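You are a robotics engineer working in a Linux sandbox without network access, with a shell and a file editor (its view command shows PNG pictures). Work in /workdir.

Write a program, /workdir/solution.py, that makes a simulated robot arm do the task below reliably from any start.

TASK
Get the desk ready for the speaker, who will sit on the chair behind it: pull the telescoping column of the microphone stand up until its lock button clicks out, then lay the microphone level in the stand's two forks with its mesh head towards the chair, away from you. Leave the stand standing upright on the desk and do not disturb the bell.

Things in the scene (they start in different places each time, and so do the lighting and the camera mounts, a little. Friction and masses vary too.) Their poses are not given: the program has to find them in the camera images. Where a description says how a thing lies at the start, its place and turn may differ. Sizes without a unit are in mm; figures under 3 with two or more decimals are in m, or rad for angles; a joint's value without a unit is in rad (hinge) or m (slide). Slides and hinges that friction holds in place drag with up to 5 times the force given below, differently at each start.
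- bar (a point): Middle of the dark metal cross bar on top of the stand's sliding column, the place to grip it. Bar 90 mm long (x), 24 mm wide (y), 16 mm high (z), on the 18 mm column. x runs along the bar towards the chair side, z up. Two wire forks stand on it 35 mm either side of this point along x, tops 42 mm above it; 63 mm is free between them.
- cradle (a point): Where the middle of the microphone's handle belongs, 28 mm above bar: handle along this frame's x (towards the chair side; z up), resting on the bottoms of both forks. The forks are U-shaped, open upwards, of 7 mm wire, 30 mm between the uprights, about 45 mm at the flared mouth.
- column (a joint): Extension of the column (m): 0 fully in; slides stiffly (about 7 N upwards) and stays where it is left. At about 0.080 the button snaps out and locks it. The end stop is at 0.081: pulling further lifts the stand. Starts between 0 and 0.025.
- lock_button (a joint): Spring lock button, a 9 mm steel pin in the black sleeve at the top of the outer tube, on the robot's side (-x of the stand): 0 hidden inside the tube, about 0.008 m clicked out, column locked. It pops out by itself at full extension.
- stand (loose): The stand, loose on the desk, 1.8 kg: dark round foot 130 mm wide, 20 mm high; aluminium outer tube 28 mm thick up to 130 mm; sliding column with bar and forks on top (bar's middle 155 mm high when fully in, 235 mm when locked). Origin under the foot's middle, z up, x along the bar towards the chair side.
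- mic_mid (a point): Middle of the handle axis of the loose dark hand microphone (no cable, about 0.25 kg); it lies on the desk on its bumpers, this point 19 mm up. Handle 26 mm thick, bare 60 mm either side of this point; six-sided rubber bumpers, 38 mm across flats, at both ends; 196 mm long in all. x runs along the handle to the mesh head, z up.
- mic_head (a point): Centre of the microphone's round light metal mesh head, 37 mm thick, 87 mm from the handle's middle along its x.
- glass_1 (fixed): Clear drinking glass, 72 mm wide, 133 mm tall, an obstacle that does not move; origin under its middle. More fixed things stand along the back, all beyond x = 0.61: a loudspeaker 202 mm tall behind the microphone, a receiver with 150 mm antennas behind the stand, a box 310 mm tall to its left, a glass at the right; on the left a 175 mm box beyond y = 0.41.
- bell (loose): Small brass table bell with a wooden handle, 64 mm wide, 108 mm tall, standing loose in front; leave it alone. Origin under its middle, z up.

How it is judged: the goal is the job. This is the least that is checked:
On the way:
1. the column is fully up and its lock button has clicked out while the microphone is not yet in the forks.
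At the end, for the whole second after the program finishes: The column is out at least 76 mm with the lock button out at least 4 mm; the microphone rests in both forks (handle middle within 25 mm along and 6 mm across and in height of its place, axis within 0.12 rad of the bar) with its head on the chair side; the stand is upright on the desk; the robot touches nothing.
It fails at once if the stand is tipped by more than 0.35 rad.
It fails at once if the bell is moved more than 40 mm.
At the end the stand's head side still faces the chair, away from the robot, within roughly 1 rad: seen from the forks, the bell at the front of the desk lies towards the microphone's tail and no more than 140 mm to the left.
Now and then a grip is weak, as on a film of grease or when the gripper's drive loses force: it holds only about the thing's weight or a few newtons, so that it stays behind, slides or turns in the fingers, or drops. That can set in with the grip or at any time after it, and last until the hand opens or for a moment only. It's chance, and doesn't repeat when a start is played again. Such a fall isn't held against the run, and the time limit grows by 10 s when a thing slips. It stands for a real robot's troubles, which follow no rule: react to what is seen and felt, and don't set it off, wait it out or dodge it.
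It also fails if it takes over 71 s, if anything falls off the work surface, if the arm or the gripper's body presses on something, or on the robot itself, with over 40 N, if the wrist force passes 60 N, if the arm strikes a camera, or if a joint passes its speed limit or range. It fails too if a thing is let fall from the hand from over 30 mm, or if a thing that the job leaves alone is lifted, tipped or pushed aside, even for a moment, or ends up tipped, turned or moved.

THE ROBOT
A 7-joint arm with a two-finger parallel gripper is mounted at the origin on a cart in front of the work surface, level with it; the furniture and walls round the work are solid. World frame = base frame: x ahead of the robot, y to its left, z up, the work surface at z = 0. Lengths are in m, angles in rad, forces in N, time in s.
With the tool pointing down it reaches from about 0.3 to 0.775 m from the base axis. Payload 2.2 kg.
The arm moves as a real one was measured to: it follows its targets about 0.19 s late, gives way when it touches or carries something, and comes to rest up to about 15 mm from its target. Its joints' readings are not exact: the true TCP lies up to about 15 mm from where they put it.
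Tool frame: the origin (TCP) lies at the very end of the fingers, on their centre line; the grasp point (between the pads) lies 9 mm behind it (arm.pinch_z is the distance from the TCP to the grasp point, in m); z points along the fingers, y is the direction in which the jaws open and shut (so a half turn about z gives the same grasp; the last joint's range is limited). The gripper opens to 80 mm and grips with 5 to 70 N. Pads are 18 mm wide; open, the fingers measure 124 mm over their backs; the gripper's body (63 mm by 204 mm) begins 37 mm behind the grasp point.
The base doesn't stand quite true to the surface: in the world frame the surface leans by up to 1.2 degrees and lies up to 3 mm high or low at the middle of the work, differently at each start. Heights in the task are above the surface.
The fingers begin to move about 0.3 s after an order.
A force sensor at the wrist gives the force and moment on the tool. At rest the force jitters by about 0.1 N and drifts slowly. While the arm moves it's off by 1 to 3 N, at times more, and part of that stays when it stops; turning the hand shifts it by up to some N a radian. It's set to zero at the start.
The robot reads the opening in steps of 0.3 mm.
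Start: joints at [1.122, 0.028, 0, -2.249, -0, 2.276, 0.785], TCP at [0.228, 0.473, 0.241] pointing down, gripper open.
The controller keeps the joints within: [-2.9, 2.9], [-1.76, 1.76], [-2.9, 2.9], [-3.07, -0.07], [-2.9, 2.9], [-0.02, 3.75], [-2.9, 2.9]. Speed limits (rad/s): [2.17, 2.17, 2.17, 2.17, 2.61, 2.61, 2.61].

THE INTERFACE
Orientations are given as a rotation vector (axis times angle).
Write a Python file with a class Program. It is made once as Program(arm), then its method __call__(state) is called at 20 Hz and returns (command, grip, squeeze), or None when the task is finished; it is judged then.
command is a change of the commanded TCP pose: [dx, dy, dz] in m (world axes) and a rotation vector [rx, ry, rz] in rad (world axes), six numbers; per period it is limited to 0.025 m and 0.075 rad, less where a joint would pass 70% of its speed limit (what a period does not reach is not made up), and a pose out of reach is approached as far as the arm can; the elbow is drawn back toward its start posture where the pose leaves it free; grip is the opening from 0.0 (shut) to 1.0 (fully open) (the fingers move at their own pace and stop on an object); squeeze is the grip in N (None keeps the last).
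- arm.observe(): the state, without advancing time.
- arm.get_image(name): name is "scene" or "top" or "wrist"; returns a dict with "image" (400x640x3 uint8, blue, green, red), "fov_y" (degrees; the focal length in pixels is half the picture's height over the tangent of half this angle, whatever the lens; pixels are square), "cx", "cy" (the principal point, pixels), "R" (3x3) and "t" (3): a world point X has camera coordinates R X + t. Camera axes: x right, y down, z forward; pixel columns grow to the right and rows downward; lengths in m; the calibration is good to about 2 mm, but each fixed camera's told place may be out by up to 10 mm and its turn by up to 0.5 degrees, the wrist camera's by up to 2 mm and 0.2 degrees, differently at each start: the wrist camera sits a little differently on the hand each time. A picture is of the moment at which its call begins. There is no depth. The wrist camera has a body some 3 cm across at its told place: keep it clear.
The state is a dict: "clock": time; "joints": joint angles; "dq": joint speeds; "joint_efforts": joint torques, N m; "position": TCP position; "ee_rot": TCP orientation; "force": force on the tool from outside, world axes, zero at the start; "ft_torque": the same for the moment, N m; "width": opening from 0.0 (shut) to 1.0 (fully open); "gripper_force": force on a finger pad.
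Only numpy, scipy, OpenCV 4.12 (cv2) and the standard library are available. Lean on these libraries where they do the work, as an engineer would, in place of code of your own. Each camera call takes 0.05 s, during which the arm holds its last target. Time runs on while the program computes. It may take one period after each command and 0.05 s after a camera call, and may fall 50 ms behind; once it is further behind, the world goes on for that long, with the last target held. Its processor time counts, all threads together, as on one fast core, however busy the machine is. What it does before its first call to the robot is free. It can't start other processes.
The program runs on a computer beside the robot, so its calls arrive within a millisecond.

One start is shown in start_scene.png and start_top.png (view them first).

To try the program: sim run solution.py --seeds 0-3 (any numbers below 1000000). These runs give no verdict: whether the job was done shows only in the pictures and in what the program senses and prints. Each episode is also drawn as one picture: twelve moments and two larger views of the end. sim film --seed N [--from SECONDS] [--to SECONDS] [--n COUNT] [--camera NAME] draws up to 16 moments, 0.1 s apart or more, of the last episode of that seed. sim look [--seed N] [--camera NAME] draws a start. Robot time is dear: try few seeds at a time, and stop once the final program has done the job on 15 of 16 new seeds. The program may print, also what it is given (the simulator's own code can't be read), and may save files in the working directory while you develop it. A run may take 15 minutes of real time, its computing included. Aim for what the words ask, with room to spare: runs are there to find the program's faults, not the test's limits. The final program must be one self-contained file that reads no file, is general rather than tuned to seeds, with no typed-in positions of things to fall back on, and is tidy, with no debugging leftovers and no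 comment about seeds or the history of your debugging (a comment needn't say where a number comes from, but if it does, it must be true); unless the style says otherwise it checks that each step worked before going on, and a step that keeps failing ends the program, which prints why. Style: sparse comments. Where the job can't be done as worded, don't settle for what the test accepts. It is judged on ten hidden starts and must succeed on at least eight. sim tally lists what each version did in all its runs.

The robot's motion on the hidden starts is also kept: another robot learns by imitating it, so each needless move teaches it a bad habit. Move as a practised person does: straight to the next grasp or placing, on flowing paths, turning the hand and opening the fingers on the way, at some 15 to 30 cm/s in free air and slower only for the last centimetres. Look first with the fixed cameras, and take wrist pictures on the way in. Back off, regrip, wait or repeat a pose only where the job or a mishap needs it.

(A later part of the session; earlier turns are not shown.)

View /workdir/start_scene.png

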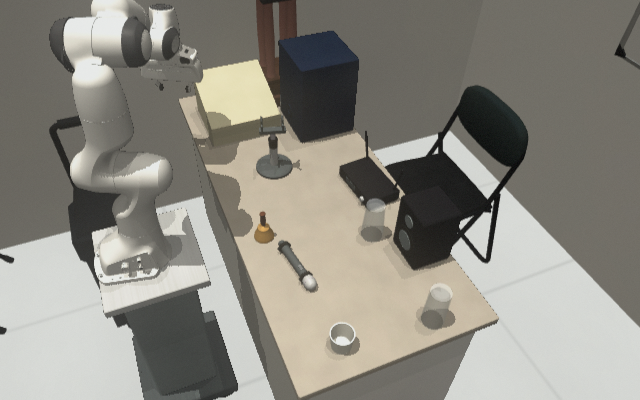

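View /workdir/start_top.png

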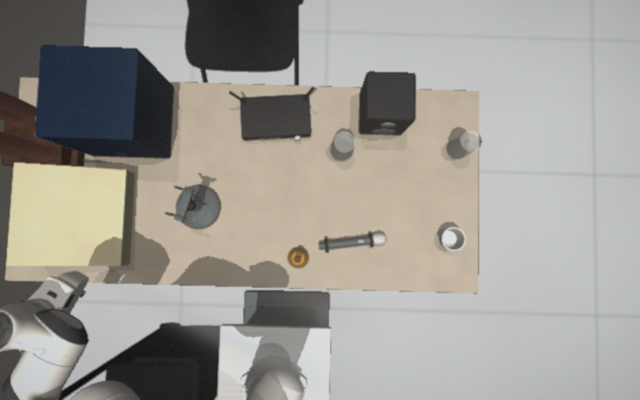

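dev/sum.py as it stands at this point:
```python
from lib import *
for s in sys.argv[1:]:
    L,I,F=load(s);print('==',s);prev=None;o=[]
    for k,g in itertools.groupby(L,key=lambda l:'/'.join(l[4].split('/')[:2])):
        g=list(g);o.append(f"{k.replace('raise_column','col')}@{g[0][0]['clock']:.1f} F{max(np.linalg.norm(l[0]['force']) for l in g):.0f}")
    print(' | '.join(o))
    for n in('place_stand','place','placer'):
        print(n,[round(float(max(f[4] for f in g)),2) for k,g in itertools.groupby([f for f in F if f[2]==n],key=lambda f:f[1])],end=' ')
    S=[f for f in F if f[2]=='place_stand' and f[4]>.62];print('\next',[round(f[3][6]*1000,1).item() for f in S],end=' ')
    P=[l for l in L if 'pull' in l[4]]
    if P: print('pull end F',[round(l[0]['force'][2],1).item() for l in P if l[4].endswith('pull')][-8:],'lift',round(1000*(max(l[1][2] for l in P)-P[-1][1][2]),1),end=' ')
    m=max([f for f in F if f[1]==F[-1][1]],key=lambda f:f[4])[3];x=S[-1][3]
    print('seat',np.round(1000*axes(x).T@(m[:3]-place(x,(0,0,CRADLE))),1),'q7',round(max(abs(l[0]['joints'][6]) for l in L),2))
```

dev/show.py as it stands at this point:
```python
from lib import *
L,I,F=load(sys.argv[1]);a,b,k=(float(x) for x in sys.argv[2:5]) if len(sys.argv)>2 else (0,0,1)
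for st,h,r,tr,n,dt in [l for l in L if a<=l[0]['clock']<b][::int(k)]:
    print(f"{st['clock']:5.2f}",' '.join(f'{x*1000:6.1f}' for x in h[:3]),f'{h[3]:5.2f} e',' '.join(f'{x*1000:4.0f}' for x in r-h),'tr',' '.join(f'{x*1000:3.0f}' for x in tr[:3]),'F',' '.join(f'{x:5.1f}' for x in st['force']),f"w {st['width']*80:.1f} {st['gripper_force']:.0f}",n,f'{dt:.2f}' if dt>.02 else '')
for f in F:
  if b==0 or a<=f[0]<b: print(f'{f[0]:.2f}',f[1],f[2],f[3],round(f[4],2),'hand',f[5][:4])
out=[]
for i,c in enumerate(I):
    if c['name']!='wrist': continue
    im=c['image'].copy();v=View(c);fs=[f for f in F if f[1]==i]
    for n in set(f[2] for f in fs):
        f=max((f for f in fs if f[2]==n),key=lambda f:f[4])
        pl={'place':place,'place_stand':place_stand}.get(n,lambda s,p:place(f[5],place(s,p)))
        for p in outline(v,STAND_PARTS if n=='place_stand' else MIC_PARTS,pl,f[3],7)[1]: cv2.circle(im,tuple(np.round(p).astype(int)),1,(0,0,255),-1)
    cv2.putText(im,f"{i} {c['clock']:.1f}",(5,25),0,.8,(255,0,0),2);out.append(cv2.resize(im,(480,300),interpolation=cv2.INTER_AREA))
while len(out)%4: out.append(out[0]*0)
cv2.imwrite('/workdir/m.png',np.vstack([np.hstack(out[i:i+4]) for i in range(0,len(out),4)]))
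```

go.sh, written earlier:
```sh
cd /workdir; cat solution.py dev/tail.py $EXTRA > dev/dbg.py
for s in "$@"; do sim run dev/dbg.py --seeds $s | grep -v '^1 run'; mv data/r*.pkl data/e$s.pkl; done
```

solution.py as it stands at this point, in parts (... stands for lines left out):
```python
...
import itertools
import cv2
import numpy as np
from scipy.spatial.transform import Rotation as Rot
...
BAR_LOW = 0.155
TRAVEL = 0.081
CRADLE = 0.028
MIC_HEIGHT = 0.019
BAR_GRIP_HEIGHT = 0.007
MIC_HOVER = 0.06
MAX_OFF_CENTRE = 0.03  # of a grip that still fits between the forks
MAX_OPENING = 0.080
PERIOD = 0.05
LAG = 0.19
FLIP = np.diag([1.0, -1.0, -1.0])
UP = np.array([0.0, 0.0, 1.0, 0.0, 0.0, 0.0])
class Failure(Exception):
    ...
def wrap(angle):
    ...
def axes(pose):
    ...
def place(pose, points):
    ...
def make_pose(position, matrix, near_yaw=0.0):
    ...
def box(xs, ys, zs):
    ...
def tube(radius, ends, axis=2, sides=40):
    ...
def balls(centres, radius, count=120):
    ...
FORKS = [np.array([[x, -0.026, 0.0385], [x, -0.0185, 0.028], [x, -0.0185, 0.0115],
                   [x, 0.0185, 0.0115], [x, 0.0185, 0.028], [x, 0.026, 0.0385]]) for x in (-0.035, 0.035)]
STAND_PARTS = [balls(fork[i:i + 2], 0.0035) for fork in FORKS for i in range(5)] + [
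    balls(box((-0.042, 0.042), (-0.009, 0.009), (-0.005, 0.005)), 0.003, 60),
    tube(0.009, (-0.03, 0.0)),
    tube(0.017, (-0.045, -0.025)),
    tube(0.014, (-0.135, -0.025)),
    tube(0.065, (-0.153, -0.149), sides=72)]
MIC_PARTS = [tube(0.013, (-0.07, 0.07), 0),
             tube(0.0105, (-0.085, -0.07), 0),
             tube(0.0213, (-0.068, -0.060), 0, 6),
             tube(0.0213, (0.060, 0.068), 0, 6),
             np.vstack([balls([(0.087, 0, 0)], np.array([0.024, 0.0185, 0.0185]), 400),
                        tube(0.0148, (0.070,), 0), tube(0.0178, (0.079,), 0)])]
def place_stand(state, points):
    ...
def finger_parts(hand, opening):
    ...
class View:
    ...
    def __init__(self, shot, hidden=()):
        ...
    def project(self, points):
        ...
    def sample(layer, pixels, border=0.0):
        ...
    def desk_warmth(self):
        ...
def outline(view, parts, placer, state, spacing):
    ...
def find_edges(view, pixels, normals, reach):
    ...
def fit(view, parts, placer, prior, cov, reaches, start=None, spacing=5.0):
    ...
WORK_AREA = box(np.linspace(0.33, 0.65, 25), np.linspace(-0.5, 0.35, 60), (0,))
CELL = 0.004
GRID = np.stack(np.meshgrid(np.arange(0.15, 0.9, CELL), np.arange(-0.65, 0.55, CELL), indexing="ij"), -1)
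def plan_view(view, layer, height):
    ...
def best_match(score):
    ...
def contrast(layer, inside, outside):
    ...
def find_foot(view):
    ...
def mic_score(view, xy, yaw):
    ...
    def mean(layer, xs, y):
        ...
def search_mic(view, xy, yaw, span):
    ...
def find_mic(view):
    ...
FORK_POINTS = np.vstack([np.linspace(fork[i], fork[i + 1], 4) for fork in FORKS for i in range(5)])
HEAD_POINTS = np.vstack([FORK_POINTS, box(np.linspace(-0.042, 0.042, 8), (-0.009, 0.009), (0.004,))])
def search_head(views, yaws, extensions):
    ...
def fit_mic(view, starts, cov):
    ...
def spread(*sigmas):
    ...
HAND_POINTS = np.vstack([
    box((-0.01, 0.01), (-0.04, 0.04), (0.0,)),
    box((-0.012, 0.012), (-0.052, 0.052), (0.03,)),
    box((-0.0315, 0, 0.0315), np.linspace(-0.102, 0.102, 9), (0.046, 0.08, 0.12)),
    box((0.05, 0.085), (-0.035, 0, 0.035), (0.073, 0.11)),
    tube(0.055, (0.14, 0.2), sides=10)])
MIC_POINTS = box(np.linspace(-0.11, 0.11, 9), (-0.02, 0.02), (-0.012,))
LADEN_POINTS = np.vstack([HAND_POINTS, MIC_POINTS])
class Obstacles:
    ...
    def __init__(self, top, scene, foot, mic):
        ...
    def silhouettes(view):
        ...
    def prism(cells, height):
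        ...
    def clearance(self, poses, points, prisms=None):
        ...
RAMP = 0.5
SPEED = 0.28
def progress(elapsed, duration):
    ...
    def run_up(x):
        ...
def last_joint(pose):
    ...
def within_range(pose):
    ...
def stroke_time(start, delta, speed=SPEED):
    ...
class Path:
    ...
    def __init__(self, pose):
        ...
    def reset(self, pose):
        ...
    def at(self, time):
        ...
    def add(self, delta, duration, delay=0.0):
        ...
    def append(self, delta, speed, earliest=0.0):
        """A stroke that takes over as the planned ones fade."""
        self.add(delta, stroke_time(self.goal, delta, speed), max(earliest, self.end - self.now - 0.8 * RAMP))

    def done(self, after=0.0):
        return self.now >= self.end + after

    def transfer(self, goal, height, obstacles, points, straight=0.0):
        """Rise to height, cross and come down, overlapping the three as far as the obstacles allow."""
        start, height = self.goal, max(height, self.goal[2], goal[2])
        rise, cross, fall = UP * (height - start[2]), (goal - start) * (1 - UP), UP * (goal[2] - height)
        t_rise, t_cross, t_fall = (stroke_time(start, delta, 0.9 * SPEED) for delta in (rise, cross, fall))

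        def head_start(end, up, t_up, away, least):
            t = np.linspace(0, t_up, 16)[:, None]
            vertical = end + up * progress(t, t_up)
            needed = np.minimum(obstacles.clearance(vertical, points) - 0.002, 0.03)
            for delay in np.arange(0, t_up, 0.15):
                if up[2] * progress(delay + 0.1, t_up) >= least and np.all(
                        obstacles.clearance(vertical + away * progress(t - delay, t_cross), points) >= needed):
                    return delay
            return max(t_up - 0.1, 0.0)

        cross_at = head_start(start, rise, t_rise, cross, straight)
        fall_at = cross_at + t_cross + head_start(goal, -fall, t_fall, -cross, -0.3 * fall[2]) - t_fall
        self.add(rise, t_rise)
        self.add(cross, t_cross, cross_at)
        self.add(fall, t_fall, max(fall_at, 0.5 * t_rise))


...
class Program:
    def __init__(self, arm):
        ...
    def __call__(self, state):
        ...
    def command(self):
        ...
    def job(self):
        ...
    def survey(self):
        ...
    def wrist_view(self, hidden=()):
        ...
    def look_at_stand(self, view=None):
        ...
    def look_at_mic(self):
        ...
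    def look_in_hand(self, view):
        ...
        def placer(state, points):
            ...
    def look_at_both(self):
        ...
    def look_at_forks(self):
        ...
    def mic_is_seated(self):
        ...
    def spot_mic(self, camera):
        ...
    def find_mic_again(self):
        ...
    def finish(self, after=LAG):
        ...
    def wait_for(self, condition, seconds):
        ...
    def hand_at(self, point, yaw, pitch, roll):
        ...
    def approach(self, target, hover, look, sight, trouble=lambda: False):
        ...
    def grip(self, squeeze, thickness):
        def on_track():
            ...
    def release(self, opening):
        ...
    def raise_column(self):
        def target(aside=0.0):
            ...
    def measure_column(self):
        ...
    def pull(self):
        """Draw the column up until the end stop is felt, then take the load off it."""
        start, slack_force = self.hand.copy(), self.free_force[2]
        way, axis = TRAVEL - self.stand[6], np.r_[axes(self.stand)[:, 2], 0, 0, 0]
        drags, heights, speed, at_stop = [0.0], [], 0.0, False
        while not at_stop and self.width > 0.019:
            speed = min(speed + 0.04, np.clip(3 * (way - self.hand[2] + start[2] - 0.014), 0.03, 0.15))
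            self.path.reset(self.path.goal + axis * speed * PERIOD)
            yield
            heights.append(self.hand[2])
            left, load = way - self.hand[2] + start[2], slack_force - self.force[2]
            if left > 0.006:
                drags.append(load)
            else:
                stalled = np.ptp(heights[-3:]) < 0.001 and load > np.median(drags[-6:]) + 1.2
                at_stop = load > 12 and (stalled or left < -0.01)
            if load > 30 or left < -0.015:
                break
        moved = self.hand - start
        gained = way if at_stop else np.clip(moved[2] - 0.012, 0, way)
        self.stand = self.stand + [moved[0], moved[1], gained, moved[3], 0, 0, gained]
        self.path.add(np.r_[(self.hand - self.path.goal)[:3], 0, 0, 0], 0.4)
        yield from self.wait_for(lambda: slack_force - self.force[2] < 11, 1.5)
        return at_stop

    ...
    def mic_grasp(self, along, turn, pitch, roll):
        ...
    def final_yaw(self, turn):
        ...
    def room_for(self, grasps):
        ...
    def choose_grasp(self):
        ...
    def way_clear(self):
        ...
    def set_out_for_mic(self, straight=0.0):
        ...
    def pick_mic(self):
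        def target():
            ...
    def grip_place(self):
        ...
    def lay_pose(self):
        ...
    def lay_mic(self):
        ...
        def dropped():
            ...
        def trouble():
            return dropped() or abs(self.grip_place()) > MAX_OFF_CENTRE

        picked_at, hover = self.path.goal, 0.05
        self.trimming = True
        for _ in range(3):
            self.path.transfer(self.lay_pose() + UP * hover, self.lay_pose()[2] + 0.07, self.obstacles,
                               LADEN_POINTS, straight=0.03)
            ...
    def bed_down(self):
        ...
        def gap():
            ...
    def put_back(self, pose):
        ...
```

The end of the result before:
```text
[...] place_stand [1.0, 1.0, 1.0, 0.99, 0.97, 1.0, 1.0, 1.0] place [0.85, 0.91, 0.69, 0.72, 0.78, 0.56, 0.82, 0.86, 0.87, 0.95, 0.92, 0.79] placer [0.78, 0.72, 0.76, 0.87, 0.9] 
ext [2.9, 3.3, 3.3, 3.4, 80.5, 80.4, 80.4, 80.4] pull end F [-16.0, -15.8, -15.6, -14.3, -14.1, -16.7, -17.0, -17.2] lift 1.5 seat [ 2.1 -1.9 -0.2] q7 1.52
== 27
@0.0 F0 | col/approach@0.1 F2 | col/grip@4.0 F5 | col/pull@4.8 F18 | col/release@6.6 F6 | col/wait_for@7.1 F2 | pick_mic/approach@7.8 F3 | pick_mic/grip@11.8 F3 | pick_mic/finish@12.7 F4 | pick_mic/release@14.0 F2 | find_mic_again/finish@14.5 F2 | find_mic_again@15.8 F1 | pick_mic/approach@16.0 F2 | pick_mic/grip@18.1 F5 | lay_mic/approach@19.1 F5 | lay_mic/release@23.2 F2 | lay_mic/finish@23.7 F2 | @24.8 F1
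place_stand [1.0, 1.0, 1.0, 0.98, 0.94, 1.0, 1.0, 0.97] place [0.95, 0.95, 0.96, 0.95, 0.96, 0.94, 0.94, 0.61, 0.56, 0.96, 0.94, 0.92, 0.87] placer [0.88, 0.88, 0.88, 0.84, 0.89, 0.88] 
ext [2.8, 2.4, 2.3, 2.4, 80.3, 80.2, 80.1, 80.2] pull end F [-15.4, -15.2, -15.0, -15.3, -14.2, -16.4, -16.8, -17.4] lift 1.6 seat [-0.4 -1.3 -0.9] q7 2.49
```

```bash
cd /workdir; cat > dev/xa.py <<'E'
def _f(s,r):
    g=s.stage();d=s.__dict__
    if 'release' in g: d['a']=1
    if 'raise' in g and 'a' not in d: return r[0],r[1],5.0
    if g=='lay_mic/approach' and s.clock<d.setdefault('b',s.clock)+.4: return r[0],.36,5.0
    return r
Program.fault=_f
E
cat > dev/xc.py <<'E'
def _f(s,r):
    g=s.stage();d=s.__dict__
    if g=='lay_mic/approach' and s.hand[2]>.13 and s.clock<d.setdefault('b',s.clock)+.2: return r[0],.35,5.0
    return r
Program.fault=_f
E
cat > dev/xd.py <<'E'
def _f(s,r):
    g=s.stage();d=s.__dict__
    if g.startswith('lay_mic/') and 'release' in g or 'again' in g: d['a']=1
    if 'mic' in g and 'a' not in d: return r[0],r[1],5.0
    return r
Program.fault=_f
_c=Program.choose_grasp
Program.choose_grasp=lambda s:_c(s) if 'a' in s.__dict__ else (-.02,*_c(s)[1:])
E
EXTRA=dev/xa.py bash dev/go.sh 4; EXTRA=dev/xc.py bash dev/go.sh 5; EXTRA=dev/xd.py bash dev/go.sh 7; python3 dev/sum.py 4 5 7; python3 dev/show.py 7 | grep placer | awk '!s[$2]++'
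```

View /workdir/m.png

```text
seed 4: ran (27.65 s, 0.1 s of it while the program computed)
  peaks (forces smoothed over 0.04 s; joint_speed as a share of its limit): {'wrist_N': 17.88, 'joint_speed': 0.37}
  printed:
    The column is not locked (13 mm out): gripping the bar again.
    The microphone slipped out of the fingers.
    Done: the column is locked and the microphone lies in the forks.
    grasp [0.     3.1416 0.     0.    ] stand [ 0.6265  0.0679  0.2378 -0.4942 -0.0194 -0.027   0.081 ]
seed 4 drawn, picture: /workdir/pics/film_35_4.png
seed 5: ran (23.97 s, 0.07 s of it while the program computed)
  peaks (forces smoothed over 0.04 s; joint_speed as a share of its limit): {'wrist_N': 17.63, 'joint_speed': 0.62}
  printed:
    The microphone slipped out of the fingers.
    Done: the column is locked and the microphone lies in the forks.
    grasp [0. 0. 0. 0.] stand [ 0.4624  0.1654  0.2408 -0.2479 -0.0161  0.0005  0.0805]
seed 5 drawn, picture: /workdir/pics/film_36_5.png
seed 7: ran (17.85 s, 0.05 s of it while the program computed)
  peaks (forces smoothed over 0.04 s; joint_speed as a share of its limit): {'wrist_N': 17.94, 'joint_speed': 0.67}
  printed:
    Done: the column is locked and the microphone lies in the forks.
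    grasp [-0.02  0.    0.    0.  ] stand [ 0.6101  0.1102  0.2437 -0.3318 -0.0223 -0.0004  0.0804]
seed 7 drawn, picture: /workdir/pics/film_37_7.png
== 4
@0.0 F0 | col/approach@0.2 F2 | col/grip@4.2 F6 | col/pull@5.0 F10 | col/release@5.6 F3 | col/finish@6.3 F2 | col/approach@7.2 F2 | col/grip@8.8 F5 | col/pull@9.6 F18 | col/release@11.3 F7 | col/wait_for@11.8 F2 | pick_mic/approach@12.6 F3 | pick_mic/grip@15.9 F5 | lay_mic/approach@16.7 F5 | find_mic_again/finish@17.6 F3 | find_mic_again@17.9 F2 | pick_mic/approach@18.3 F2 | pick_mic/grip@20.4 F2 | lay_mic/approach@21.1 F5 | lay_mic/release@24.8 F2 | lay_mic/finish@25.2 F2 | @26.3 F1
place_stand [0.98, 0.97, 0.97, 0.97, 1.0, 1.0, 1.0, 1.0, 0.97, 1.0, 0.81, 1.0] place [0.84, 0.9, 0.94, 0.95, 0.96, 0.61, 0.8, 0.86, 0.9, 0.95, 0.94, 0.79] placer [0.81, 0.94, 0.86, 0.76, 0.74] 
ext [7.1, 9.3, 11.0, 11.6, 13.1, 12.6, 12.5, 12.4, 12.2, 81.4, 81.2, 81.0] pull end F [-15.9, -15.7, -14.3, -17.0, -16.7, -17.2, -17.6, -17.7] lift 2.0 seat [ 1.8 -0.1  2.3] q7 1.68
== 5
@0.0 F0 | col/approach@0.2 F2 | col/grip@3.5 F3 | col/pull@4.3 F18 | col/release@6.0 F6 | col/wait_for@6.5 F2 | pick_mic/approach@7.2 F2 | pick_mic/grip@11.0 F1 | lay_mic/approach@11.9 F7 | find_mic_again/finish@13.5 F2 | find_mic_again@13.8 F1 | pick_mic/approach@14.2 F2 | pick_mic/grip@16.8 F10 | lay_mic/approach@17.6 F9 | lay_mic/release@21.1 F1 | lay_mic/finish@21.6 F2 | @22.6 F1
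place_stand [1.0, 1.0, 0.99, 0.99, 0.97, 0.97, 0.0, 1.0] place [0.91, 0.94, 0.97, 0.91, 0.77, 0.84, 0.91, 0.9, 0.94, 0.93, 0.94, 0.91, 0.83] placer [0.9, 0.8, 0.85, 0.83, 0.87] 
ext [4.8, 5.1, 5.2, 5.5, 80.5, 80.4, 80.5] pull end F [-15.7, -15.7, -15.7, -15.7, -14.6, -14.7, -17.1, -17.3] lift 1.5 seat [ 2.5 -1.9 -1.4] q7 1.8
== 7
@0.0 F0 | col/approach@0.1 F2 | col/grip@4.0 F5 | col/pull@4.8 F18 | col/release@6.5 F9 | col/wait_for@7.0 F2 | pick_mic/approach@7.8 F2 | pick_mic/grip@10.8 F1 | lay_mic/approach@11.7 F5 | lay_mic/release@15.1 F2 | lay_mic/finish@15.5 F1 | @16.5 F1
place_stand [0.99, 1.0, 1.0, 0.99, 1.0, 1.0, 1.0, 1.0] place [0.92, 0.96, 0.95, 0.98, 0.83] placer [0.98, 1.0, 0.93, 0.97, 0.94] 
ext [12.2, 11.9, 11.5, 11.3, 80.6, 80.4, 80.4, 80.4] pull end F [-15.6, -15.1, -14.0, -16.6, -17.0, -17.3, -17.3, -17.8] lift 1.9 seat [13.3 -2.5  1.4] q7 1.51
13.10 11 placer [-0.0118  0.      0.0065 -0.0016  0.4376 -0.009 ] 0.37 hand [ 0.4965 -0.0703  0.2435  0.64  ]
13.45 12 placer [ 0.0134  0.0003 -0.009  -0.0016  0.7543 -0.0239] 1.0 hand [ 0.5261 -0.0177  0.3057  0.3469]
13.80 13 placer [ 0.0127  0.0003 -0.0088 -0.0007  0.7456 -0.0282] 0.93 hand [0.5646 0.0441 0.3332 0.0212]
14.15 14 placer [ 0.0139  0.     -0.0092 -0.0041  0.7605 -0.0403] 0.97 hand [ 0.5858  0.0969  0.3281 -0.2401]
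14.50 15 placer [ 0.0127  0.0011 -0.0107  0.0003  0.7059 -0.0363] 0.94 hand [ 0.5971  0.1071  0.301  -0.2976]
```

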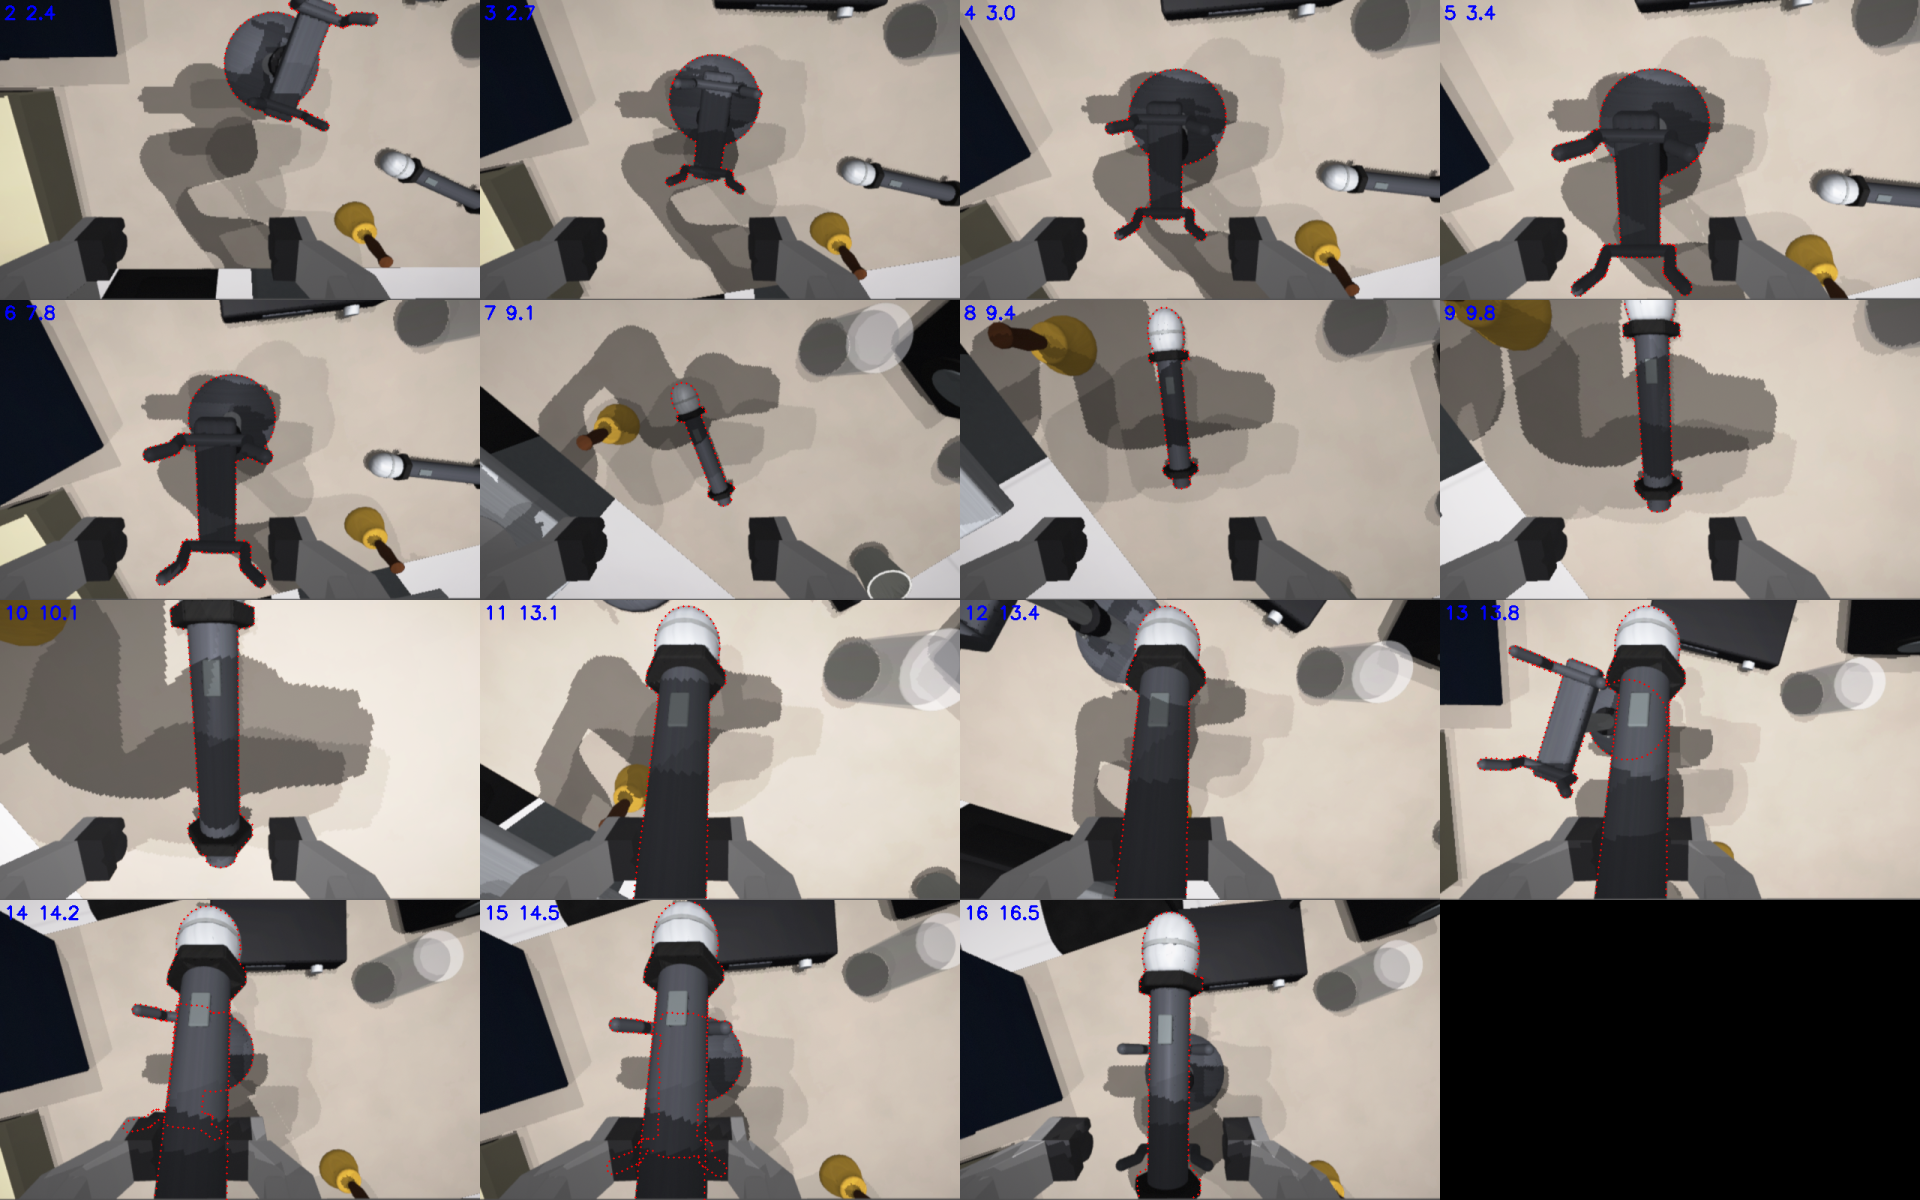

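```bash
cd /workdir; python3 - <<'E'
s=open('solution.py').read()
def rep(a,b):
    global s
    assert s.count(a)==1,(a,s.count(a)); s=s.replace(a,b)
rep("obstacles, points, straight=0.0):","obstacles, points, straight=0.0, sag=0.0):")
rep('''overlapping the three as far as the obstacles allow."""''','''overlapping the three as far as the obstacles allow.

        The first `straight` of the rise is vertical, and the rise allows for a load that hangs lower by sag."""''')
rep("def head_start(end, up, t_up, away, least):","def head_start(end, up, t_up, away, least, points):")
rep("head_start(start, rise, t_rise, cross, straight)","head_start(start, rise, t_rise, cross, straight, np.vstack([points, hanging]))")
rep("        cross_at = head","        hanging = points[points[:, 2] < 0] - UP[:3] * sag\n        cross_at = head")
rep("-0.3 * fall[2])","-0.3 * fall[2], points)")
rep("LADEN_POINTS, straight=0.03)","LADEN_POINTS, straight=0.03, sag=0.06)")
rep("np.r_[(self.hand - self.path.goal)[:3], 0, 0, 0], 0.4)","np.r_[(self.hand - self.path.goal)[:3], 0, 0, 0] + UP * 0.005, 0.4)")
open('solution.py','w').write(s)
E
cat > dev/xe.py <<'E'
_y=Program.final_yaw;_g=Program.grip_place
def _f(s,r):
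    g=s.stage();d=s.__dict__
    if 'again' in g: d['a']=1
    if 'put_back' in g: d['b']=1
    return r
Program.fault=_f
Program.final_yaw=lambda s,t:_y(s,t) if 'a' in s.__dict__ else None
Program.grip_place=lambda s:.035 if 'b' not in s.__dict__ and np.linalg.norm((s.hand-s.stand)[:2])<.03 else _g(s)
E
EXTRA=dev/xe.py bash dev/go.sh 8; python3 dev/sum.py 8; python3 dev/show.py 8 5.6 7 2 | cut -c1-150; sed -n '/^# -* the job/,$p' solution.py; awk 'length>120' solution.py
```

```text
seed 8: stopped at 17.60 s: the program stopped with an error, or used up its computing time (17.6 s)
  peaks (forces smoothed over 0.04 s; joint_speed as a share of its limit): {'wrist_N': 17.9, 'joint_speed': 0.37}
  printed:
    Traceback (most recent call last):
      File "/workdir/dev/dbg.py", line 956, in __call__
        t=time.process_time();r=super().__call__(st)
                                ~~~~~~~~~~~~~~~~^^^^
      File "/workdir/dev/dbg.py", line 467, in __call__
        next(self.steps)
        ~~~~^^^^^^^^^^^^
      File "/workdir/dev/dbg.py", line 502, in job
        if (yield from self.pick_mic()) and (yield from self.lay_mic()) and self.look_at_forks():
                                             ^^^^^^^^^^^^^^^^^^^^^^^^^
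      File "/workdir/dev/dbg.py", line 887, in lay_mic
        self.path.transfer(self.lay_pose() + UP * hover, self.lay_pose()[2] + 0.07, self.obstacles,
                           ~~~~~~~~~~~~~^^
      File "/workdir/dev/dbg.py", line 869, in lay_pose
        facing, along = np.cos(self.grasp[1]), self.grip_place()
                                               ~~~~~~~~~~~~~~~^^
      File "/workdir/dev/dbg.py", line 970, in <lambda>
        Program.grip_place=lambda s:.035 if 'b' not in s.__dict__ and np.linalg.norm((s.hand-s.stand)[:2])<.03 else _g(s)
                                                                                      ~~~~~~^~~~~~~~
    ValueError: operands could not be broadcast together with shapes (6,) (7,) 
    The microphone cannot be taken as it lies: shifting it first.
seed 8 drawn, picture: /workdir/pics/film_38_8.png
== 8
@0.0 F0 | col/approach@0.1 F2 | col/grip@3.7 F3 | col/pull@4.5 F18 | col/release@6.3 F6 | col/wait_for@6.8 F2 | pick_mic/approach@7.5 F3 | pick_mic/grip@10.7 F2 | pick_mic/finish@11.6 F7 | pick_mic/release@12.8 F2 | find_mic_again/finish@13.2 F3 | find_mic_again@14.6 F2 | pick_mic/approach@14.8 F3 | pick_mic/grip@16.6 F2
place_stand [0.93, 1.0, 0.97, 0.99, 0.9] place [0.94, 0.95, 0.97, 0.98, 0.96, 0.95, 0.95, 0.94, 0.97, 0.97] placer [] 
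ext [9.1, 8.9, 8.9, 9.1, 79.6] pull end F [-15.6, -15.6, -14.4, -17.0, -17.2, -17.7, -17.7, -17.8] lift 3.9 seat [ -64.  -360.6 -254.1] q7 1.28
 5.60  497.5   99.4  235.8  0.35 e    3   -2   43   -3  -13  -25 tr  -0   2  -2 F  -0.4   0.6 -15.6 w 23.4 70 raise_column/pull 
 5.70  497.2   99.3  239.5  0.35 e    3   -2   43   -4  -12  -25 tr  -0   2  -2 F  -0.3   0.4 -17.0 w 23.4 70 raise_column/pull 
 5.80  496.6   99.2  240.5  0.35 e    4   -2   45   -4  -14  -25 tr  -0   2  -2 F  -0.2   1.4 -17.7 w 23.4 70 raise_column/pull 
 5.90  496.1   99.4  240.8  0.35 e    4   -2   47   -4  -17  -25 tr  -0   2  -2 F  -0.4   0.8 -17.8 w 23.4 70 raise_column/pull 
 6.00  495.8   99.4  241.8  0.35 e    5   -2   46   -5  -20  -26 tr  -0   2  -2 F  -0.7   0.6 -17.9 w 23.4 70 raise_column/pull/wait_for 
 6.10  496.0   99.6  243.7  0.36 e    3   -2   33   -5  -21  -26 tr  -0   2  -2 F  -0.8   0.4 -17.0 w 23.4 70 raise_column/pull/wait_for 
 6.20  496.0   99.6  244.1  0.36 e    1   -1   13   -5  -21  -26 tr  -0   2  -2 F   0.6   0.8 -16.3 w 23.4 70 raise_column/pull/wait_for 
 6.30  493.9   99.5  240.4  0.36 e    2   -0    6   -5  -25  -26 tr  -0   2  -2 F   0.7   1.3 -14.9 w 23.4 70 raise_column/pull/wait_for 
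 6.40  493.8  101.9  237.7  0.36 e    2   -3    8  -10  -18  -25 tr  -0   2  -2 F  -2.4   1.1  -2.7 w 23.4 70 raise_column/release/wait_for 
 6.50  493.8  102.4  237.7  0.36 e    2   -3    9  -12  -17  -24 tr  -0   2  -2 F  -2.8   0.3  -1.0 w 23.4 70 raise_column/release/wait_for 
 6.60  494.0  101.6  237.8  0.36 e    2   -2    8  -10  -17  -24 tr  -0   2  -2 F  -3.0   0.8  -1.3 w 23.4 70 raise_column/release/wait_for 
 6.70  494.0  101.9  237.8  0.36 e    2   -2    8  -11  -17  -24 tr  -0   2  -2 F  -3.0   2.4  -2.1 w 25.4 2 raise_column/release/wait_for 
 6.80  494.5  103.4  238.2  0.36 e    1   -4    8  -13  -13  -24 tr  -0   2  -2 F  -0.3   1.2  -0.0 w 33.9 0 raise_column/release/wait_for 
 6.90  495.9  102.8  239.5  0.36 e    0   -3    7  -12   -6  -23 tr  -0   1  -1 F  -0.1   0.8   0.2 w 43.7 0 raise_column/wait_for 
# ---------------------------------------------------------------- the job

class Program:
    def __init__(self, arm):
        self.arm = arm
        self.path = None
        self.steps = self.job()
        self.opening, self.squeeze = MAX_OPENING, 40.0
        self.trim = np.zeros(6)
        self.trimming = True
        self.free_force = np.zeros(3)
        self.least_room = 0.005

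    def __call__(self, state):
        self.hand = make_pose(state["position"], Rot.from_rotvec(state["ee_rot"]).as_matrix() @ FLIP,
                              self.hand[3] if self.path else 0.0)
        self.force = np.array(state["force"])
        self.width = state["width"] * MAX_OPENING
        if self.path is None:
            self.path, self.sent, self.clock = Path(self.hand), self.hand.copy(), state["clock"]
        self.path.now += min(state["clock"] - self.clock, 1.5 * PERIOD)
        self.clock = state["clock"]
        try:
            next(self.steps)
        except StopIteration:
            return None
        except Failure as failure:
            print("Stopped:", failure)
            return None
        return self.command(), self.opening / MAX_OPENING, self.squeeze

    def command(self):
        """Follow the path; at low speed and in free air, trim away what the arm falls short by."""
        now = self.path.now
        if self.trimming and now > self.path.begin + 0.8 and np.linalg.norm(self.force - self.free_force) < 2.5:
            due = self.path.at(now - LAG)
            rate = (self.path.at(now) - self.path.at(now - 2 * LAG)) / (2 * LAG)
            pace = np.linalg.norm(rate[:3]) / 0.04 + np.linalg.norm(rate[3:]) / 0.2
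            slow = 1 / (1 + pace ** 2)
            self.trim += 0.1 * slow * (due - self.hand) - 0.03 * (1 - slow) * self.trim
            limit = np.array([0.02, 0.02, 0.02, 0.15, 0.06, 0.06])
            self.trim = self.trim.clip(-limit, limit)
        step = self.path.at(now + PERIOD) + self.trim - self.sent
        step /= max(1, np.linalg.norm(step[:3]) / 0.024, np.linalg.norm(step[3:]) / 0.072,
                    abs(last_joint(self.sent + step) - last_joint(self.sent)) / 0.085)
        turn = Rot.from_matrix(axes(self.sent + step) @ axes(self.sent).T).as_rotvec()
        self.sent = self.sent + step
        return np.r_[step[:3], turn]

    def job(self):
        self.survey()
        yield
        for _ in range(4):
            if (yield from self.raise_column()):
                break
        else:
            raise Failure("the column would not come up and lock")
        for _ in range(6):
            if (yield from self.pick_mic()) and (yield from self.lay_mic()) and self.look_at_forks():
                if self.mic_is_seated():
                    print("Done: the column is locked and the microphone lies in the forks.")
                    return
                print("The microphone sits badly on the stand: taking it up again.")
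                self.grasp = np.array([0, self.grasp[1], 0, 0])
            else:
                yield from self.find_mic_again()
                self.set_out_for_mic()
        raise Failure("the microphone could not be brought into the forks")

    # ------------------------------------------------------------ looking

    def survey(self):
        views = [View(self.arm.get_image(name)) for name in ("top", "scene")]
        top, scene = views
        (foot, foot_score), (scene_foot, _) = map(find_foot, views)
        mic, score = find_mic(top)
        if foot_score < 0.5 or score < 0.6:
            raise Failure("the stand or the microphone is not to be seen")
        sights = [(view, np.r_[xy, 0]) for view, xy in zip(views, (foot, scene_foot))
                  if np.linalg.norm(xy - foot) < 0.07]
        yaw, extension = search_head(sights, np.arange(-1, 1.01, 0.05), np.arange(0, 0.026, 0.005))
        self.stand = np.r_[foot, BAR_LOW + extension, yaw, 0, 0, extension]
        self.stand_cov = spread(0.02, 0.02, 0.012, 0.15, 0.02, 0.02, 0.008)
        self.stand_seen_from = None
        self.mapped_foot = foot

        near = box(np.arange(-0.048, 0.05, 0.006), np.arange(-0.048, 0.05, 0.006), (0,))[:, :2] + mic[:2]
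        scene_mic, _ = search_mic(scene, near, np.full(len(near), mic[3]), 0.006)
        scene.t = scene.t + scene.R @ (scene_mic - mic)[:3]
        self.obstacles = Obstacles(top, scene, foot, mic)
        self.mapped_mic = mic

    def wrist_view(self, hidden=()):
        shot = self.arm.get_image("wrist")
        return View(shot, [*finger_parts(self.hand, self.width), *hidden])

    def look_at_stand(self, view=None):
        view = view or self.wrist_view()
        start, cov = self.stand, self.stand_cov
        if self.stand_seen_from is None:
            foot = fit(view, STAND_PARTS[-1:], place_stand, start, cov, (36, 16, 6))[0]
            base = place_stand(foot, [(0, 0, -BAR_LOW)])[0]
            yaw, extension = search_head([(view, base)], start[3] + np.arange(-0.3, 0.31, 0.05),
                                         np.arange(0, 0.026, 0.005))
            start = np.r_[base + UP[:3] * (BAR_LOW + extension), yaw, 0, 0, extension]
        else:
            drift = min(0.001 + 0.03 * np.linalg.norm((self.hand - self.stand_seen_from)[:4]), 0.004)
            cov = cov + spread(drift, drift, drift / 2, 0.01, 0.005, 0.005, 0.0003)
        state, cov, quality = fit(view, STAND_PARTS, place_stand, self.stand, cov, (20, 12, 6, 4), start)
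        if quality > 0.62:
            self.stand, self.stand_cov, self.stand_seen_from = state, cov, self.hand
            self.obstacles.shift = state[:2] - self.mapped_foot
        return quality > 0.62

    def look_at_mic(self):
        view, start, on_desk = self.wrist_view(), self.mic, self.mic[2] < 0.1
        if on_desk and not self.mic_seen:
            near = box(np.arange(-0.042, 0.043, 0.007), np.arange(-0.042, 0.043, 0.007), (-0.12, 0, 0.12))
            start, _ = search_mic(view, self.mic[:2] + near[:, :2], self.mic[3] + near[:, 2], 0.006)
            start[3] = self.mic[3] + wrap(start[3] - self.mic[3])
        cov = self.mic_cov + spread(0.003, 0.003, 0.002, 0.01, 0.01, 0.01)
        state, cov, quality = fit(view, MIC_PARTS, place, self.mic, cov, (16, 10, 6, 4), start)
        if quality > 0.65:
            self.mic, self.mic_cov, self.mic_seen = state, cov, True
            if on_desk:
                self.obstacles.shift = state[:2] - self.mapped_mic[:2]
        return quality > 0.65

    def look_in_hand(self, view):
        """Update the microphone's pose in the hand, where it may have slid or turned."""
        def placer(state, points):
            return place(self.hand, place(state, points))

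        cov = spread(0.015, 0.002, 0.003, 0.01, 0.2, 0.1)
        state, _, quality = fit(view, MIC_PARTS, placer, self.held, cov, (30, 14, 6, 4), spacing=8.0)
        if quality < 0.45:
            for slide, turn, _ in box((-0.04, -0.02, 0, 0.02, 0.04), (-0.6, -0.3, 0, 0.3, 0.6), (0,)):
                start = np.r_[0, 0, self.arm.pinch_z, self.held[3], turn, self.held[5]]
                start[:3] = place(start, (slide, 0, 0))
                other, _, match = fit(view, MIC_PARTS, placer, start, cov, (30, 12, 5), spacing=16.0)
                if match > max(quality, 0.65):
                    state, quality = other, match
        if quality > 0.5:
            self.held = state

    def look_at_both(self):
        shot, fingers = self.arm.get_image("wrist"), finger_parts(self.hand, self.width)
        self.look_in_hand(View(shot, fingers))
        if np.linalg.norm(self.hand[:2] - self.stand[:2]) < 0.08:
            mic = [place(self.hand, place(self.held, part * [1.02, 1.15, 1.15])) for part in MIC_PARTS]
            self.look_at_stand(View(shot, fingers + mic))
        return True

    def look_at_forks(self):
        """Whether the microphone is on the stand; its pose is then updated."""
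        view, cov = self.wrist_view(), spread(0.012, 0.005, 0.005, 0.05, 0.05, 0.3)
        yaw = self.hand[3] - self.grasp[1]
        starts = [np.r_[place(self.stand, (along, 0, CRADLE)), yaw + wrap(self.stand[3] - yaw),
                        self.stand[4], self.held[5]] for along in np.linspace(-0.03, 0.03, 5)]
        state, _, quality = fit_mic(view, starts, cov)
        if quality > 0.4:
            self.mic, self.mic_cov = state, cov
        return quality > 0.4

    def mic_is_seated(self):
        error = axes(self.stand).T @ (self.mic[:3] - place(self.stand, (0, 0, CRADLE)))
        aligned = axes(self.stand)[:, 0] @ axes(self.mic)[:, 0] > np.cos(0.1)
        return aligned and np.all(abs(error) < (0.022, 0.007, 0.006))

    def spot_mic(self, camera):
        """Where this camera sees the microphone on the desk, in the obstacle map's terms, or None."""
        view = self.wrist_view() if camera == "wrist" else View(self.arm.get_image(camera))
        mic, score = find_mic(view)
        if camera != "wrist":
            return mic if score > 0.87 else None
        starts = [np.r_[place(mic, (along, 0, 0)), wrap(mic[3] + turn), 0, 0]
                  for along in (-0.025, 0, 0.025) for turn in (0, np.pi)]
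        mic, _, quality = fit_mic(view, starts, spread(0.02, 0.02, 0.008, 0.1, 0.06, 0.04))
        mic[:2] -= self.obstacles.shift
        return mic if quality > 0.75 else None

    def find_mic_again(self):
        self.path.append(UP * max(0.18 - self.path.goal[2], 0), SPEED)
        yield from self.finish()
        for stepped_aside in (False, True):
            if stepped_aside:
                away = np.r_[0.3, np.copysign(0.3, self.stand[1] - self.mic[1]), 0.38, np.pi / 4, 0, 0]
                self.path.transfer(away, 0, self.obstacles, HAND_POINTS)
                yield from self.finish()
            for name in ("wrist", "top", "scene"):
                before = None
                for _ in range(8):
                    mic = self.spot_mic(name)
                    yield
                    if mic is None:
                        break
                    if before is not None and np.linalg.norm(mic[:2] - before[:2]) < 0.008:
                        self.mapped_mic = mic
                        return
                    before = mic
        raise Failure("the microphone is lost from sight")

    # ------------------------------------------------------------ moving

    def finish(self, after=LAG):
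        while not self.path.done(after):
            yield

    def wait_for(self, condition, seconds):
        deadline = self.clock + seconds
        while not condition() and self.clock < deadline:
            yield

    def hand_at(self, point, yaw, pitch, roll):
        """The pose that puts the grasp point on point."""
        pose = np.r_[point, yaw, pitch, roll]
        pose[:3] = place(pose, (0, 0, -self.arm.pinch_z))
        return pose

    def approach(self, target, hover, look, sight, trouble=lambda: False):
        """Follow the planned path to hover above target(), correct it by look(), and go on down.

        Returns "there", "touched", "unseen" or "trouble"."""
        begun, next_look, seen = self.clock, 0.0, False
        while not (seen and self.path.done()):
            gap = self.hand - target()
            if self.clock < begun + 0.7:
                self.free_force += 0.3 * (self.force - self.free_force)
            elif np.linalg.norm(self.force - self.free_force) > 8:
                self.path.reset(self.hand)
                return "touched"
            elif gap[2] > 0.6 * hover or np.linalg.norm(gap[:2]) > sight:
                self.free_force += 0.06 * (self.force - self.free_force)
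            if np.linalg.norm(gap[:2]) < sight and self.clock >= next_look and (abs(gap[2]) > 0.6 * hover or not seen):
                if look():
                    correction = target() + UP * hover * (not seen) - self.path.goal
                    self.path.add(correction, max(0.5, stroke_time(self.hand, correction, 0.15)))
                    if not seen:
                        self.path.append(-UP * hover, 0.1, earliest=0.2)
                    seen = True
                next_look = self.clock + 0.33
            if trouble():
                self.path.reset(self.path.at(self.path.now))
                return "trouble"
            if self.path.done(1.5):
                return "unseen"
            yield
        return "there"

    def grip(self, squeeze, thickness):
        def on_track():
            error = self.path.at(self.path.now - LAG) - self.hand
            resting = self.force[2] - self.free_force[2] > 4
            return (abs(error[2]) < 0.0025 or resting) and np.linalg.norm(error[:2]) < 0.005

        yield from self.wait_for(on_track, 1.2)
        self.opening, self.squeeze = 0.0, squeeze
        ordered, widths = self.clock, []
        while self.clock < ordered + 2.5:
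            yield
            widths.append(self.width)
            self.trimming = self.width > thickness + 0.008
            if not self.trimming and len(widths) > 2 and np.ptp(widths[-2:]) < 0.0005:
                break
        return abs(self.width - thickness) < 0.004

    def release(self, opening):
        self.opening = opening
        yield from self.wait_for(lambda: self.width > 0.036, 1.5)
        self.trimming = True

    # ------------------------------------------------------------ the column

    def raise_column(self):
        def target(aside=0.0):
            return self.hand_at(place(self.stand, (0, aside, BAR_GRIP_HEIGHT)), *self.stand[3:6])

        asides = np.arange(0, -0.019, -0.003)
        room = self.obstacles.clearance([target(a) for a in asides], HAND_POINTS, [self.obstacles.tall_box])
        aside, hover = asides[np.argmax(np.minimum(room, 0.004))], 0.07
        self.opening = min(0.06 - 2 * aside, MAX_OPENING)
        if self.stand_seen_from is None:
            self.path.transfer(target(aside) + UP * hover, self.stand[2] + 0.12, self.obstacles, HAND_POINTS)
        outcome = yield from self.approach(lambda: target(aside), hover, self.look_at_stand, 0.09)
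        if outcome == "unseen":
            raise Failure("the wrist camera cannot make out the stand")
        at_stop = outcome == "there" and (yield from self.grip(70, 0.024)) and (yield from self.pull())
        yield from self.release(0.06)

        self.stand_cov = self.stand_cov + spread(0.004, 0.004, 0.008, 0.03, 0.01, 0.01, 0.008)
        if at_stop:
            self.set_out_for_mic(straight=0.06)
            yield from self.wait_for(lambda: self.hand[2] > self.stand[2] + 0.05, 2.0)
        else:
            self.path.append(UP * (self.stand[2] + hover - self.path.goal[2]), SPEED)
            yield from self.finish()
        seen = self.measure_column()
        if at_stop and (not seen or self.stand[6] > TRAVEL - 0.006):
            return True
        print(f"The column is not locked ({1000 * self.stand[6]:.0f} mm out): gripping the bar again.")
        self.path.reset(self.path.at(self.path.now))
        self.path.append(target(aside) + UP * hover - self.path.goal, SPEED)
        return False

    def measure_column(self):
        view, guess = self.wrist_view(), self.stand
        for short in (0, 0.012, 0.024):
            self.stand = guess - short * np.r_[UP, 1]
            if self.look_at_stand(view):
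                return True
        self.stand = guess
        return False

    def pull(self):
        """Draw the column up until the end stop is felt, then take the load off it."""
        start, slack_force = self.hand.copy(), self.free_force[2]
        way, axis = TRAVEL - self.stand[6], np.r_[axes(self.stand)[:, 2], 0, 0, 0]
        drags, heights, speed, at_stop = [0.0], [], 0.0, False
        while not at_stop and self.width > 0.019:
            speed = min(speed + 0.04, np.clip(3 * (way - self.hand[2] + start[2] - 0.014), 0.03, 0.15))
            self.path.reset(self.path.goal + axis * speed * PERIOD)
            yield
            heights.append(self.hand[2])
            left, load = way - self.hand[2] + start[2], slack_force - self.force[2]
            if left > 0.006:
                drags.append(load)
            else:
                stalled = np.ptp(heights[-3:]) < 0.001 and load > np.median(drags[-6:]) + 1.2
                at_stop = load > 12 and (stalled or left < -0.01)
            if load > 30 or left < -0.015:
                break
        moved = self.hand - start
        gained = way if at_stop else np.clip(moved[2] - 0.012, 0, way)
        self.stand = self.stand + [moved[0], moved[1], gained, moved[3], 0, 0, gained]
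        self.path.add(np.r_[(self.hand - self.path.goal)[:3], 0, 0, 0] + UP * 0.005, 0.4)
        yield from self.wait_for(lambda: slack_force - self.force[2] < 11, 1.5)
        return at_stop

    # ------------------------------------------------------------ the microphone

    def mic_grasp(self, along, turn, pitch, roll):
        """Hand pose at the handle; a hand that leans grips higher, to keep the fingers off the desk."""
        point = place(self.mic * [1, 1, 1, 1, 1, 0], (along, 0, 0.013 * abs(roll) + 0.006 * abs(pitch) - 0.0005))
        return self.hand_at(point, self.mic[3] + turn, pitch, roll)

    def final_yaw(self, turn):
        """The hand's yaw over the stand for this way of holding, if the last joint allows it."""
        yaws = self.stand[3] + turn + 2 * np.pi * np.arange(-1, 2)
        return next((yaw for yaw in yaws if within_range(np.r_[self.stand[:3], yaw, 0, 0])), None)

    def room_for(self, grasps):
        poses = [self.mic_grasp(*grasp) for grasp in grasps]
        return np.where([within_range(pose) for pose in poses], self.obstacles.clearance(poses, HAND_POINTS), -1)

    def choose_grasp(self):
        """The plainest grasp with room for the hand; near an end of the handle only if its middle has none."""
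        turnings = {}
        for turn in np.pi * np.arange(-2, 3):
            pose, final = self.mic_grasp(0, turn, 0, 0), self.final_yaw(turn)
            if within_range(pose):
                turnings[turn] = abs(pose[3] - self.hand[3]) + (20 if final is None else abs(final - pose[3]))
        plain, ample = (0, min(turnings, key=turnings.get), 0, 0), self.least_room + 0.01
        if self.room_for([plain])[0] > ample:
            return plain
        for alongs in ((-0.018, 0, 0.018), (-0.044, 0.044)):
            grasps = np.array(list(itertools.product(alongs, turnings, (-0.3, 0, 0.3), np.linspace(-0.3, 0.3, 5))))
            costs = [turnings[turn] for turn in grasps[:, 1]] + abs(grasps) @ (50, 0, 4, 3)
            room = self.room_for(grasps)
            best = np.argmin(costs - 400 * np.minimum(room, ample))
            if room[best] > self.least_room:
                break
        return grasps[best]

    def way_clear(self):
        """The shortest free move over the desk after which the handle's middle can be taken to the forks."""
        spin = 0.55 * np.sign(wrap(last_joint(self.mic))) if self.lay_yaw is None else 0
        moves = np.array([[way * np.cos(angle), way * np.sin(angle), 0, spin, 0, 0]
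                          for way in (0, 0.03, 0.05, 0.07, 0.1) for angle in np.arange(16) * np.pi / 8])
        middles = self.mic_grasp(0, self.grasp[1], 0, 0) + moves
        room = np.minimum(self.obstacles.clearance(middles, LADEN_POINTS), self.least_room + 0.02)
        for share in (0.25, 0.5, 1):
            room += np.minimum(self.obstacles.clearance(self.hand + share * moves, HAND_POINTS), 0.005)
            room += np.minimum(self.obstacles.clearance(self.mic + share * moves, MIC_POINTS), 0.01)
        return moves[np.argmax(np.where(middles[:, 0] > 0.38, room, -1))]

    def set_out_for_mic(self, straight=0.0):
        self.mic = self.mapped_mic + np.r_[self.obstacles.shift, 0, 0, 0, 0]
        self.mic_cov, self.mic_seen = spread(0.02, 0.02, 0.01, 0.1, 0.05, 0.04), False
        self.grasp = np.array(self.choose_grasp())
        self.lay_yaw = self.final_yaw(self.grasp[1])
        self.path.transfer(self.mic_grasp(*self.grasp) + UP * MIC_HOVER, self.path.goal[2] + 1.4 * straight,
                           self.obstacles, HAND_POINTS, straight)

    def pick_mic(self):
        def target():
            return self.mic_grasp(*self.grasp)

        along, turn, _, roll = self.grasp
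        self.opening = 0.06 - 0.05 * abs(roll)
        outcome = yield from self.approach(target, MIC_HOVER, self.look_at_mic, 0.08)
        if outcome != "there" and np.linalg.norm((target() - self.hand)[:3]) > 0.007:
            print(f"The hand did not get to the microphone ({outcome}).")
            self.least_room += 0.01
            return False
        if not (yield from self.grip(45, 0.026)):
            print("The fingers missed the microphone.")
            yield from self.release(0.05)
            return False
        if abs(along) > MAX_OFF_CENTRE or self.lay_yaw is None:
            print("The microphone cannot be taken as it lies: shifting it first.")
            self.path.append(self.way_clear() + UP * 0.002, 0.12)
            yield from self.finish()
            yield from self.release(0.045)
            return False
        to_hand = axes(self.hand).T
        self.held = make_pose(to_hand @ (self.mic[:3] - self.hand[:3]), to_hand @ axes(self.mic), turn)
        self.held[1], self.held[3] = 0, turn
        return True

    def grip_place(self):
        """How far from the handle's middle towards the head the fingers are."""
        return (UP[:3] * self.arm.pinch_z - self.held[:3]) @ axes(self.held)[:, 0]

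    def lay_pose(self):
        """Hand pose that beds the held microphone in the forks, with the fingers between them."""
        facing, along = np.cos(self.grasp[1]), self.grip_place()
        pose = np.r_[place(self.stand, (np.clip(along / 2, -0.013, 0.013), 0, CRADLE)),
                     self.lay_yaw + wrap(self.stand[3] - self.held[3] - self.lay_yaw),
                     facing * np.clip(self.stand[4] - self.held[4], -0.33, 0.33), facing * self.stand[5]]
        pose[:3] = place(pose, -place(self.held, (along, 0, 0)))
        return pose

    def lay_mic(self):
        """Carry the microphone to the forks and let go. False if it ends up elsewhere."""
        def dropped():
            return self.width < 0.018

        def trouble():
            return dropped() or abs(self.grip_place()) > MAX_OFF_CENTRE

        picked_at, hover = self.path.goal, 0.05
        self.trimming = True
        for _ in range(3):
            self.path.transfer(self.lay_pose() + UP * hover, self.lay_pose()[2] + 0.07, self.obstacles,
                               LADEN_POINTS, straight=0.03, sag=0.06)
            if (yield from self.approach(self.lay_pose, hover, self.look_at_both, 0.22, trouble)) == "trouble":
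                break
            if (yield from self.bed_down()):
                break
            print("The microphone did not go down into the forks.")
        else:
            yield from self.put_back(picked_at)
            raise Failure("something keeps the microphone from the forks")
        if dropped():
            print("The microphone slipped out of the fingers.")
            if np.linalg.norm(self.hand[:2] - self.stand[:2]) > 0.04:
                self.opening = 0.06
                return False
        elif trouble():
            print("The microphone slid in the fingers: putting it back for a new grip.")
            yield from self.put_back(picked_at)
            return False
        yield from self.release(0.055)
        self.path.append(UP * max(self.stand[2] + 0.09 - self.path.goal[2], 0), 0.2)
        yield from self.finish()
        return True

    def bed_down(self):
        """Finish the way into the forks. A lighter grip lets them level a microphone that hangs askew."""
        def gap():
            return self.hand - self.lay_pose()

        if np.linalg.norm(gap()[:2]) > 0.012 or gap()[2] > 0.03:
            return False
        if abs(self.stand[4] - self.held[4]) > 0.33:
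            self.squeeze = 10.0
        self.path.add(self.lay_pose() - self.path.goal, 0.5)
        yield from self.wait_for(lambda: gap()[2] < 0.004, 1.5)
        return gap()[2] < 0.007 + 0.04 * max(abs(self.stand[4] - self.held[4]) - 0.33, 0)

    def put_back(self, pose):
        height = self.stand[2] + 0.12
        self.path.transfer(pose + UP * 0.1, height, self.obstacles, LADEN_POINTS, 0.9 * (height - self.path.goal[2]))
        self.path.append(-UP * 0.1, 0.08)
        while not self.path.done(LAG) and np.linalg.norm(self.force - self.free_force) < 12:
            if self.force[2] - self.free_force[2] > 4:
                self.squeeze = 10.0
            yield
        self.path.reset(self.hand)
        yield from self.release(0.05)
```

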